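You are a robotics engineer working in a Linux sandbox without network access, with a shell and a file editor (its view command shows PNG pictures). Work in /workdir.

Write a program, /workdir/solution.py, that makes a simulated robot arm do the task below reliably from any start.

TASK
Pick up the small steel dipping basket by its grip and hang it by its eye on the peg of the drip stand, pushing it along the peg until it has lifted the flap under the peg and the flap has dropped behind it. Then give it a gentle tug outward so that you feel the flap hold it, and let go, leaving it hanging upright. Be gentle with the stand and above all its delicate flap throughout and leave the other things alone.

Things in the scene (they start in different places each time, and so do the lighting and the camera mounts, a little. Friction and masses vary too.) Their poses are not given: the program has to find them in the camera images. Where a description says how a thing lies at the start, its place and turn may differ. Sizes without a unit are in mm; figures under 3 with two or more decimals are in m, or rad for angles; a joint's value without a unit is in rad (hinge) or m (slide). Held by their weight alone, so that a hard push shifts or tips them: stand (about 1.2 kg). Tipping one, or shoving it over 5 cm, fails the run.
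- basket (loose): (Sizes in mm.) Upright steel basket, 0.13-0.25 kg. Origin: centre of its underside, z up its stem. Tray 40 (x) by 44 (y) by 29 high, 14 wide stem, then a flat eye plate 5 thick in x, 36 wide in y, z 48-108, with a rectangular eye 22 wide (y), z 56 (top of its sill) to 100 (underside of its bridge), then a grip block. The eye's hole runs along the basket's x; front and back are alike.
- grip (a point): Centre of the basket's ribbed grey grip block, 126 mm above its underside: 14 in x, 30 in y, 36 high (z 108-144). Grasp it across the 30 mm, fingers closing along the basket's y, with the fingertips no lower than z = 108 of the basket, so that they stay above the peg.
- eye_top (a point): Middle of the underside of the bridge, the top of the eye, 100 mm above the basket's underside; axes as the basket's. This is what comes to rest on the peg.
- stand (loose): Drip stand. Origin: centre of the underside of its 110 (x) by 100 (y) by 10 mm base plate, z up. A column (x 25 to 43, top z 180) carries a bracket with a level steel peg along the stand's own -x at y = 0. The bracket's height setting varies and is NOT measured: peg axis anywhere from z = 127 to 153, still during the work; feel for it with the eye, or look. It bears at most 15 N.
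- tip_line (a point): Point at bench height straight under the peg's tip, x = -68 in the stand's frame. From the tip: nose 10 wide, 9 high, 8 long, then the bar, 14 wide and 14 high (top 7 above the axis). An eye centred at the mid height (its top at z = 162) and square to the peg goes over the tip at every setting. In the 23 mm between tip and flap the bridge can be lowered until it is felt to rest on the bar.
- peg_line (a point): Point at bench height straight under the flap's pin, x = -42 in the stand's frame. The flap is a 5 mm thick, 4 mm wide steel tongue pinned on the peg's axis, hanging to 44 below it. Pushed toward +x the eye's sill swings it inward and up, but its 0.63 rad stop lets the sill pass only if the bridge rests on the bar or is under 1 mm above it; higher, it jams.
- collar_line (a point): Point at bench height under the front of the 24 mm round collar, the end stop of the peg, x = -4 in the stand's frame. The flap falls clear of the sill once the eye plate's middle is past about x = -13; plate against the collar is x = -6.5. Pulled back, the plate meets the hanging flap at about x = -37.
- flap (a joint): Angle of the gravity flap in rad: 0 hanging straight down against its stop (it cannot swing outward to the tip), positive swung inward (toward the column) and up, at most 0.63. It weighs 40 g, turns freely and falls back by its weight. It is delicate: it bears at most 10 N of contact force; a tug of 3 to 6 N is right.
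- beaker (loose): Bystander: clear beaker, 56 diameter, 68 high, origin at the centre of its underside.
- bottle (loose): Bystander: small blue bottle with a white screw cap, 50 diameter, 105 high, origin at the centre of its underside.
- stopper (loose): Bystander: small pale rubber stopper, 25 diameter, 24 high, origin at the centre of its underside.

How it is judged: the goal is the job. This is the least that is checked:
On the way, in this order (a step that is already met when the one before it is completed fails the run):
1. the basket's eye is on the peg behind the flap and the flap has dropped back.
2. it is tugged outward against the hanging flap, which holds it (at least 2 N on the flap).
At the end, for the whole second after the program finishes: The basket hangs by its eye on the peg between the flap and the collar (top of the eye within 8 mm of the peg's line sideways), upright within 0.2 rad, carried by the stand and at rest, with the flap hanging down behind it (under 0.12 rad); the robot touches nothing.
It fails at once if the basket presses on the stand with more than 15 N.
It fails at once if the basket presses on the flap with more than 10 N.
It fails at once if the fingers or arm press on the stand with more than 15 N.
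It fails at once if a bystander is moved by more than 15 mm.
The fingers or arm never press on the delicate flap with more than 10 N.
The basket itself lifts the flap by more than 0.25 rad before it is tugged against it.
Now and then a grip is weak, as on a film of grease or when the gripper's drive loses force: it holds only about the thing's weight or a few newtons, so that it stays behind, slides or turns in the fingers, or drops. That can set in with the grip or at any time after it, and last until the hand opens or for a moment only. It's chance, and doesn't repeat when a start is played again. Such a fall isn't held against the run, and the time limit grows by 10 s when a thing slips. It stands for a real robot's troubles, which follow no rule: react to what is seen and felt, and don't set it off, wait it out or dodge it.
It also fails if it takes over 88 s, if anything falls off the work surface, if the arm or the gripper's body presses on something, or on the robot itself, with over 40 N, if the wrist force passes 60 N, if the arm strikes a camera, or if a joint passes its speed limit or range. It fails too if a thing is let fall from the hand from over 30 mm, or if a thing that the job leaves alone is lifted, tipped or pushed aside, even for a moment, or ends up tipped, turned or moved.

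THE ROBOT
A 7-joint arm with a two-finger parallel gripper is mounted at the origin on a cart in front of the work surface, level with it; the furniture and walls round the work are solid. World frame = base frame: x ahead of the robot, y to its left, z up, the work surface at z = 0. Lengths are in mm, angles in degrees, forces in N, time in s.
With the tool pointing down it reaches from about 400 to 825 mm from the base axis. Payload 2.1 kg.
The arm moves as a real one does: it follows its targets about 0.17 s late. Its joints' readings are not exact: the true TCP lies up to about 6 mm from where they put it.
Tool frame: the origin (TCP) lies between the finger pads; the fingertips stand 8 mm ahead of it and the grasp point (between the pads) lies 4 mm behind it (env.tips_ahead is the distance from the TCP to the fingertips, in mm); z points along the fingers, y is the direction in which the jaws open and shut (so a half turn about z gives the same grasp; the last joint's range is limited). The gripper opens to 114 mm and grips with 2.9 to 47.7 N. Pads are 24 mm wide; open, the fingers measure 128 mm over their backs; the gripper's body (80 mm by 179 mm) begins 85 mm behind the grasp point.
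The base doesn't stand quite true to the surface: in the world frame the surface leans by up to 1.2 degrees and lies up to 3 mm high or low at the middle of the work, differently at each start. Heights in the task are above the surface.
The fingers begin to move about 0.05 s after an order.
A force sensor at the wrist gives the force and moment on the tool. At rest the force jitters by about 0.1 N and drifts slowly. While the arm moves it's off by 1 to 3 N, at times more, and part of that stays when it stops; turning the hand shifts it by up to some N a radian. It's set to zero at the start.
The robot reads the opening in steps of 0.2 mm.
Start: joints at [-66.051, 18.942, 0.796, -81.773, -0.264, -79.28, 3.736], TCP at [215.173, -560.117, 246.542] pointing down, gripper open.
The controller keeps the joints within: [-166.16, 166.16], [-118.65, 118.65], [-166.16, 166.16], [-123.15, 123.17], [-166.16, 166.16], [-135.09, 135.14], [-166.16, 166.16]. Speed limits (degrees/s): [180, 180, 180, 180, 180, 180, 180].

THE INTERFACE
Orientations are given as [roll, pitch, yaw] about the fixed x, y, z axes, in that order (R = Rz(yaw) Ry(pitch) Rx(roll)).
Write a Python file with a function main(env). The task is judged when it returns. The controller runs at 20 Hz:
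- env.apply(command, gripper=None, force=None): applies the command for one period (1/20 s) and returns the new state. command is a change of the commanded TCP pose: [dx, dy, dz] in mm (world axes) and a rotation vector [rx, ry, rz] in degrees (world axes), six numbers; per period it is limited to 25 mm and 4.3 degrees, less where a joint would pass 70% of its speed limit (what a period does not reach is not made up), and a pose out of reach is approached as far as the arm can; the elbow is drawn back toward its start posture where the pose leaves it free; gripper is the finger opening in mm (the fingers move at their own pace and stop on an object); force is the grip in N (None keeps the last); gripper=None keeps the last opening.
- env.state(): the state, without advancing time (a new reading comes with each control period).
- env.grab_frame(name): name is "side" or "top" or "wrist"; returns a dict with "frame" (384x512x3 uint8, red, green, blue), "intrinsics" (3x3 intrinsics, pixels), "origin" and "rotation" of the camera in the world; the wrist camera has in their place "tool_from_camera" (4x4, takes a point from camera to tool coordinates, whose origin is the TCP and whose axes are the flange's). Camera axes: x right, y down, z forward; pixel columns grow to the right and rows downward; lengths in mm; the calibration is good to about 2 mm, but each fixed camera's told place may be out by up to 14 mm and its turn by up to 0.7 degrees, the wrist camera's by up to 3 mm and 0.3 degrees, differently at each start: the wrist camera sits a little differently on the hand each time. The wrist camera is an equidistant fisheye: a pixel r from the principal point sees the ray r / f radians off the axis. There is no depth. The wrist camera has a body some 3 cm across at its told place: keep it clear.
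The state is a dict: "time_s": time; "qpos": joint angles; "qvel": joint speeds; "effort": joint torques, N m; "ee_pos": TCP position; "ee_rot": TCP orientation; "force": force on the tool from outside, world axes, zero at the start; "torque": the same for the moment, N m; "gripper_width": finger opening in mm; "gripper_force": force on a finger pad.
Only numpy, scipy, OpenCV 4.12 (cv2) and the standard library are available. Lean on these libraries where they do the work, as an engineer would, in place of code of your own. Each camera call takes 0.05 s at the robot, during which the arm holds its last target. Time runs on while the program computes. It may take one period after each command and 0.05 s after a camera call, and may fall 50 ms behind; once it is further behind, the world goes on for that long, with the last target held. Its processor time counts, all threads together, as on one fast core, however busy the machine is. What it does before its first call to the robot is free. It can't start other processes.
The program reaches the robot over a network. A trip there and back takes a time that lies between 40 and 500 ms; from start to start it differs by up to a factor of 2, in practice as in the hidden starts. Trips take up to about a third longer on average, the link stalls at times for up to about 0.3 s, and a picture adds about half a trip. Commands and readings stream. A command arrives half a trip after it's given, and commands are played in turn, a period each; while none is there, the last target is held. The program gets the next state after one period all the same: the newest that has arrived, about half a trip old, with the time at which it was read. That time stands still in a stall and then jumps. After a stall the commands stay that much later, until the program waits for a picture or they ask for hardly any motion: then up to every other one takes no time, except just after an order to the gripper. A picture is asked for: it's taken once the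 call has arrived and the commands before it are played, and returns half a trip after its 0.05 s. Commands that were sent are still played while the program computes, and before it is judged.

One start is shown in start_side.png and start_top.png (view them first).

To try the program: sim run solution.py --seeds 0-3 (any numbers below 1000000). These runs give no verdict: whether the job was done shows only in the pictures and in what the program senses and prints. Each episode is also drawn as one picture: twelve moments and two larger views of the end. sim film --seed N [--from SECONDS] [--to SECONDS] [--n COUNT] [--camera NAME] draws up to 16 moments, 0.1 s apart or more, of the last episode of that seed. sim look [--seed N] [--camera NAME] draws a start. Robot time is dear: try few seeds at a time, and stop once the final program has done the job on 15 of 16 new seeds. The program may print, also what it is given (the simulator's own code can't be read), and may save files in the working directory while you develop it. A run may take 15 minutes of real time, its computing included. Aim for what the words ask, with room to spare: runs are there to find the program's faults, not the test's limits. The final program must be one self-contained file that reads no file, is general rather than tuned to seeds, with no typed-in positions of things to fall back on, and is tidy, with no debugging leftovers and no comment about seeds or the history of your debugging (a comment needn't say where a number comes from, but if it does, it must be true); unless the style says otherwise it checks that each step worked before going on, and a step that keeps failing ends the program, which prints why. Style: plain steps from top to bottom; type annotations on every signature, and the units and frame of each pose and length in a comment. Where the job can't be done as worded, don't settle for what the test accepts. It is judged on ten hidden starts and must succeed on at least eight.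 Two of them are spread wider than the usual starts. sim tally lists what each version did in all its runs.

View /workdir/start_side.png

View /workdir/start_top.png

```bash
cd /workdir; ls -la; sim --help; sim run --help; sim film --help; sim look --help; nproc; python3 -V
```

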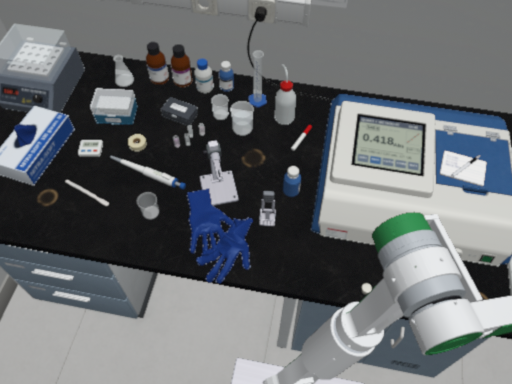

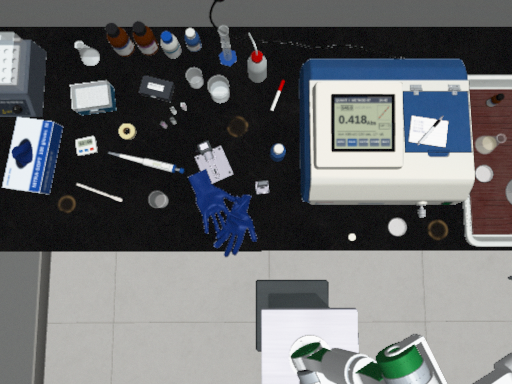

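```text
total 552
drwxr-xr-x  3 agent agent   4096 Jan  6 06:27 .
drwxr-xr-x 23 root  root    4096 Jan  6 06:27 ..
drwxr-xr-x  2 agent agent   4096 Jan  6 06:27 pics
-rw-r--r--  1 agent agent 239113 Jan  1  1970 start_side.png
-rw-r--r--  1 agent agent 307249 Jan  1  1970 start_top.png
usage: sim [-h] {run,look,film,tally} ...

positional arguments:
  {run,look,film,tally}

options:
  -h, --help            show this help message and exit
usage: sim run [-h] [--seeds SEEDS] [--film] program

positional arguments:
  program

options:
  -h, --help     show this help message and exit
  --seeds SEEDS
  --film
usage: sim film [-h] [--seed SEED] [--from START] [--to STOP] [--n N]
                [--camera CAMERA]

options:
  -h, --help       show this help message and exit
  --seed SEED
  --from START
  --to STOP
  --n N
  --camera CAMERA
usage: sim look [-h] [--seed SEED] [--camera CAMERA]

options:
  -h, --help       show this help message and exit
  --seed SEED
  --camera CAMERA
4
Python 3.13.15
```

```bash
cd /workdir; for s in 0 1 2 3 4 5; do sim look --seed $s; done; sim look --seed 0 --camera wrist; ls pics; sim tally
```

```text
picture: /workdir/pics/look_1.png
picture: /workdir/pics/look_2.png
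picture: /workdir/pics/look_3.png
picture: /workdir/pics/look_4.png
picture: /workdir/pics/look_5.png
picture: /workdir/pics/look_6.png
picture: /workdir/pics/look_7.png
look_1.png
look_2.png
look_3.png
look_4.png
look_5.png
look_6.png
look_7.png
no runs yet
```

```bash
cd /workdir; python3 -c "
import cv2,numpy as np
ims=[cv2.imread(f'pics/look_{i}.png') for i in range(1,8)]
print([i.shape for i in ims])
"
```

View /workdir/pics/look_1.png

View /workdir/pics/look_7.png

```text
[(384, 512, 3), (384, 512, 3), (384, 512, 3), (384, 512, 3), (384, 512, 3), (384, 512, 3), (384, 512, 3)]
```

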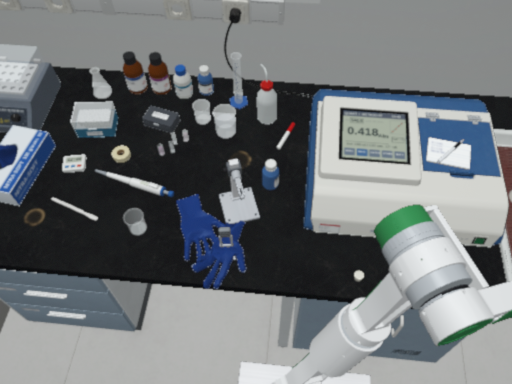

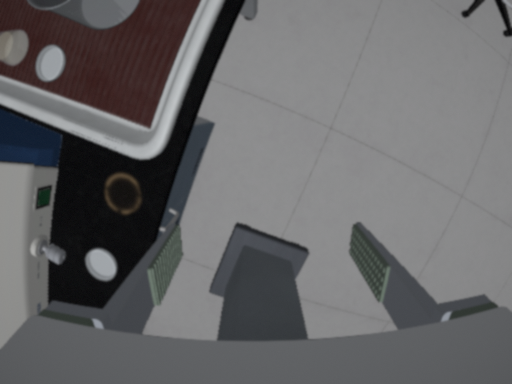

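```bash
cd /workdir; mkdir -p d; cat > grab.py <<'E'
import numpy as np, pickle, time, os
def main(env):
    out={n:env.grab_frame(n) for n in ("side","top","wrist")}
    out['state']=env.state()
    k=len([f for f in os.listdir('/workdir/d') if f.startswith('g')])
    pickle.dump(out,open(f'/workdir/d/g{time.time():.3f}.pkl','wb'))
    np.set_printoptions(precision=3,suppress=True)
    for n in ("side","top","wrist"):
        print(n,{a:b for a,b in out[n].items() if a!='frame'})
    print(out['state'], env.tips_ahead, [a for a in dir(env) if a[0]!='_'])
E
sim run grab.py --seeds 0-1; ls d pics
python3 -c "
import cv2,numpy as np
ims=[cv2.resize(cv2.imread(f'pics/look_{i}.png')[90:300,120:350],None,fx=2.5,fy=2.5,interpolation=cv2.INTER_CUBIC) for i in range(1,7)]
cv2.imwrite('v.png',np.vstack([np.hstack(ims[:3]),np.hstack(ims[3:])]))
"
```

View /workdir/v.png

```text
seed 0: ran (2.39 s)
  peaks (forces smoothed over 0.04 s; joint_speed as a share of its limit): {'wrist_N': 0.22, 'joint_speed': 0.0}
  printed:
    side {'intrinsics': array([[480.024,   0.   , 257.139],
           [  0.   , 480.024, 194.83 ],
           [  0.   ,   0.   ,   1.   ]]), 'origin': array([-146.939,   59.714, 1214.239]), 'rotation': array([-147.317,    1.586,  -83.91 ])}
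    top {'intrinsics': array([[422.236,   0.   , 259.163],
           [  0.   , 422.236, 182.222],
           [  0.   ,   0.   ,   1.   ]]), 'origin': array([ 408.009,  179.002, 1420.753]), 'rotation': array([-172.232,    0.555,  -90.175])}
    wrist {'intrinsics': array([[297.319,   0.   , 256.225],
           [  0.   , 297.319, 191.809],
           [  0.   ,   0.   ,   1.   ]]), 'tool_from_camera': array([[  -0.001,   -0.962,   -0.273,   80.753],
           [   1.   ,   -0.001,   -0.   ,   -4.5  ],
           [   0.   ,   -0.273,    0.962, -171.293],
           [   0.   ,    0.   ,    0.   ,    1.   ]])}
    {'time_s': 0.9833, 'qpos': array([-65.974,  18.942,   0.996, -82.018,   0.004, -79.28 ,   3.796]), 'qvel': array([-0.03 ,  0.009,  0.301, -0.048, -0.039,  0.173,  0.079]), 'effort': array([ -0.119, -23.744,  -0.841,  10.093,  -0.446,  -0.253,   0.012]), 'ee_pos': array([ 218.444, -557.03 ,  244.377]), 'ee_rot': array([-179.69 ,    0.259,  -68.827]), 'force': array([ 0.127,  0.036, -0.05 ]), 'torque': array([ 0.003, -0.014, -0.002]), 'gripper_force': 0.0, 'gripper_width': 113.62799999999999} 8.0 ['Unreachable', 'apply', 'grab_frame', 'state', 'tips_ahead']
seed 1: ran (2.21 s)
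  peaks (forces smoothed over 0.04 s; joint_speed as a share of its limit): {'wrist_N': 0.36, 'joint_speed': 0.01}
  printed:
    side {'intrinsics': array([[480.024,   0.   , 257.139],
           [  0.   , 480.024, 194.83 ],
           [  0.   ,   0.   ,   1.   ]]), 'origin': array([-108.968,   78.758, 1248.122]), 'rotation': array([-149.691,    0.209,  -84.412])}
    top {'intrinsics': array([[422.236,   0.   , 259.163],
           [  0.   , 422.236, 182.222],
           [  0.   ,   0.   ,   1.   ]]), 'origin': array([ 420.719,  188.688, 1409.628]), 'rotation': array([-174.526,   -0.039,  -91.084])}
    wrist {'intrinsics': array([[297.319,   0.   , 256.225],
           [  0.   , 297.319, 191.809],
           [  0.   ,   0.   ,   1.   ]]), 'tool_from_camera': array([[  -0.001,   -0.962,   -0.273,   80.752],
           [   1.   ,   -0.001,   -0.   ,   -4.5  ],
           [   0.   ,   -0.273,    0.962, -171.29 ],
           [   0.   ,    0.   ,    0.   ,    1.   ]])}
    {'time_s': 0.825, 'qpos': array([-66.153,  18.944,   0.975, -82.019,  -0.006, -79.146,   3.698]), 'qvel': array([-0.048, -0.09 , -0.344,  0.149, -0.233,  0.007,  0.033]), 'effort': array([  0.551, -23.994,  -0.576,  10.092,  -0.368,  -0.023,   0.016]), 'ee_pos': array([ 216.778, -558.487,  244.36 ]), 'ee_rot': array([-179.697,    0.127,  -68.927]), 'force': array([-0.052, -0.034, -0.084]), 'torque': array([-0.002, -0.007,  0.003]), 'gripper_force': 0.0, 'gripper_width': 113.62799999999999} 8.0 ['Unreachable', 'apply', 'grab_frame', 'state', 'tips_ahead']
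2 run
d:
g1799216951.380.pkl
g1799216951.662.pkl

pics:
look_1.png
look_2.png
look_3.png
look_4.png
look_5.png
look_6.png
look_7.png
```

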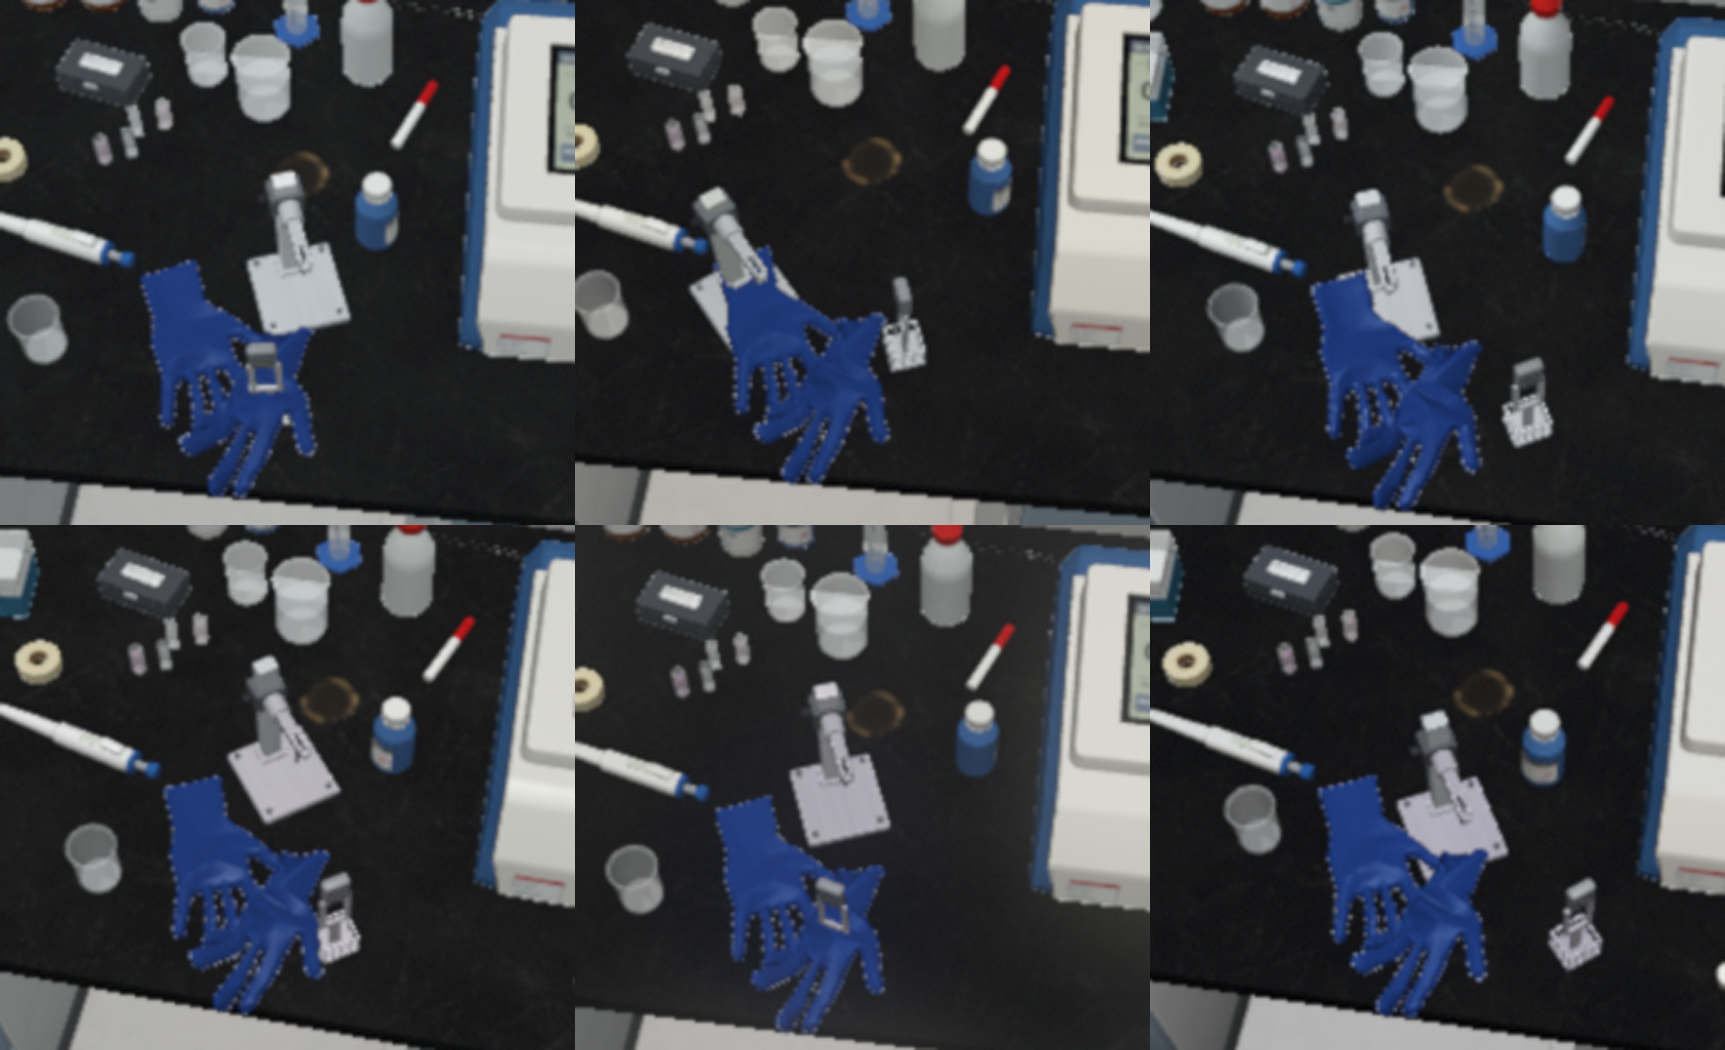

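```bash
cd /workdir; cat > t1.py <<'E'
import pickle,glob,numpy as np,cv2
from scipy.spatial.transform import Rotation as Ro
ims=[]
for f in sorted(glob.glob('d/g*.pkl')):
    d=pickle.load(open(f,'rb'))
    row=[]
    for n,z in (('top',0),('top',140),('side',0),('side',140)):
        c=d[n];R=Ro.from_euler('xyz',c['rotation'],degrees=True).as_matrix()
        X,Y=np.meshgrid(np.arange(850,350,-1.),np.arange(500,0,-1.),indexing='ij')
        P=(np.stack([X,Y,0*X+z],-1)-c['origin'])@R
        uv=(P/P[...,2:])@c['intrinsics'].T
        im=cv2.remap(c['frame'][...,::-1].copy(),uv[...,0].astype('f4'),uv[...,1].astype('f4'),cv2.INTER_CUBIC)
        for k in range(50,500,100):
            cv2.putText(im,str(850-k),(0,k),0,.4,(0,255,255));
        for k in range(100,500,100):
            cv2.putText(im,str(500-k),(k,495),0,.4,(0,255,255));
        row.append(im)
    ims.append(np.hstack(row))
cv2.imwrite('v.png',np.vstack(ims))
E
python3 t1.py
```

View /workdir/v.png

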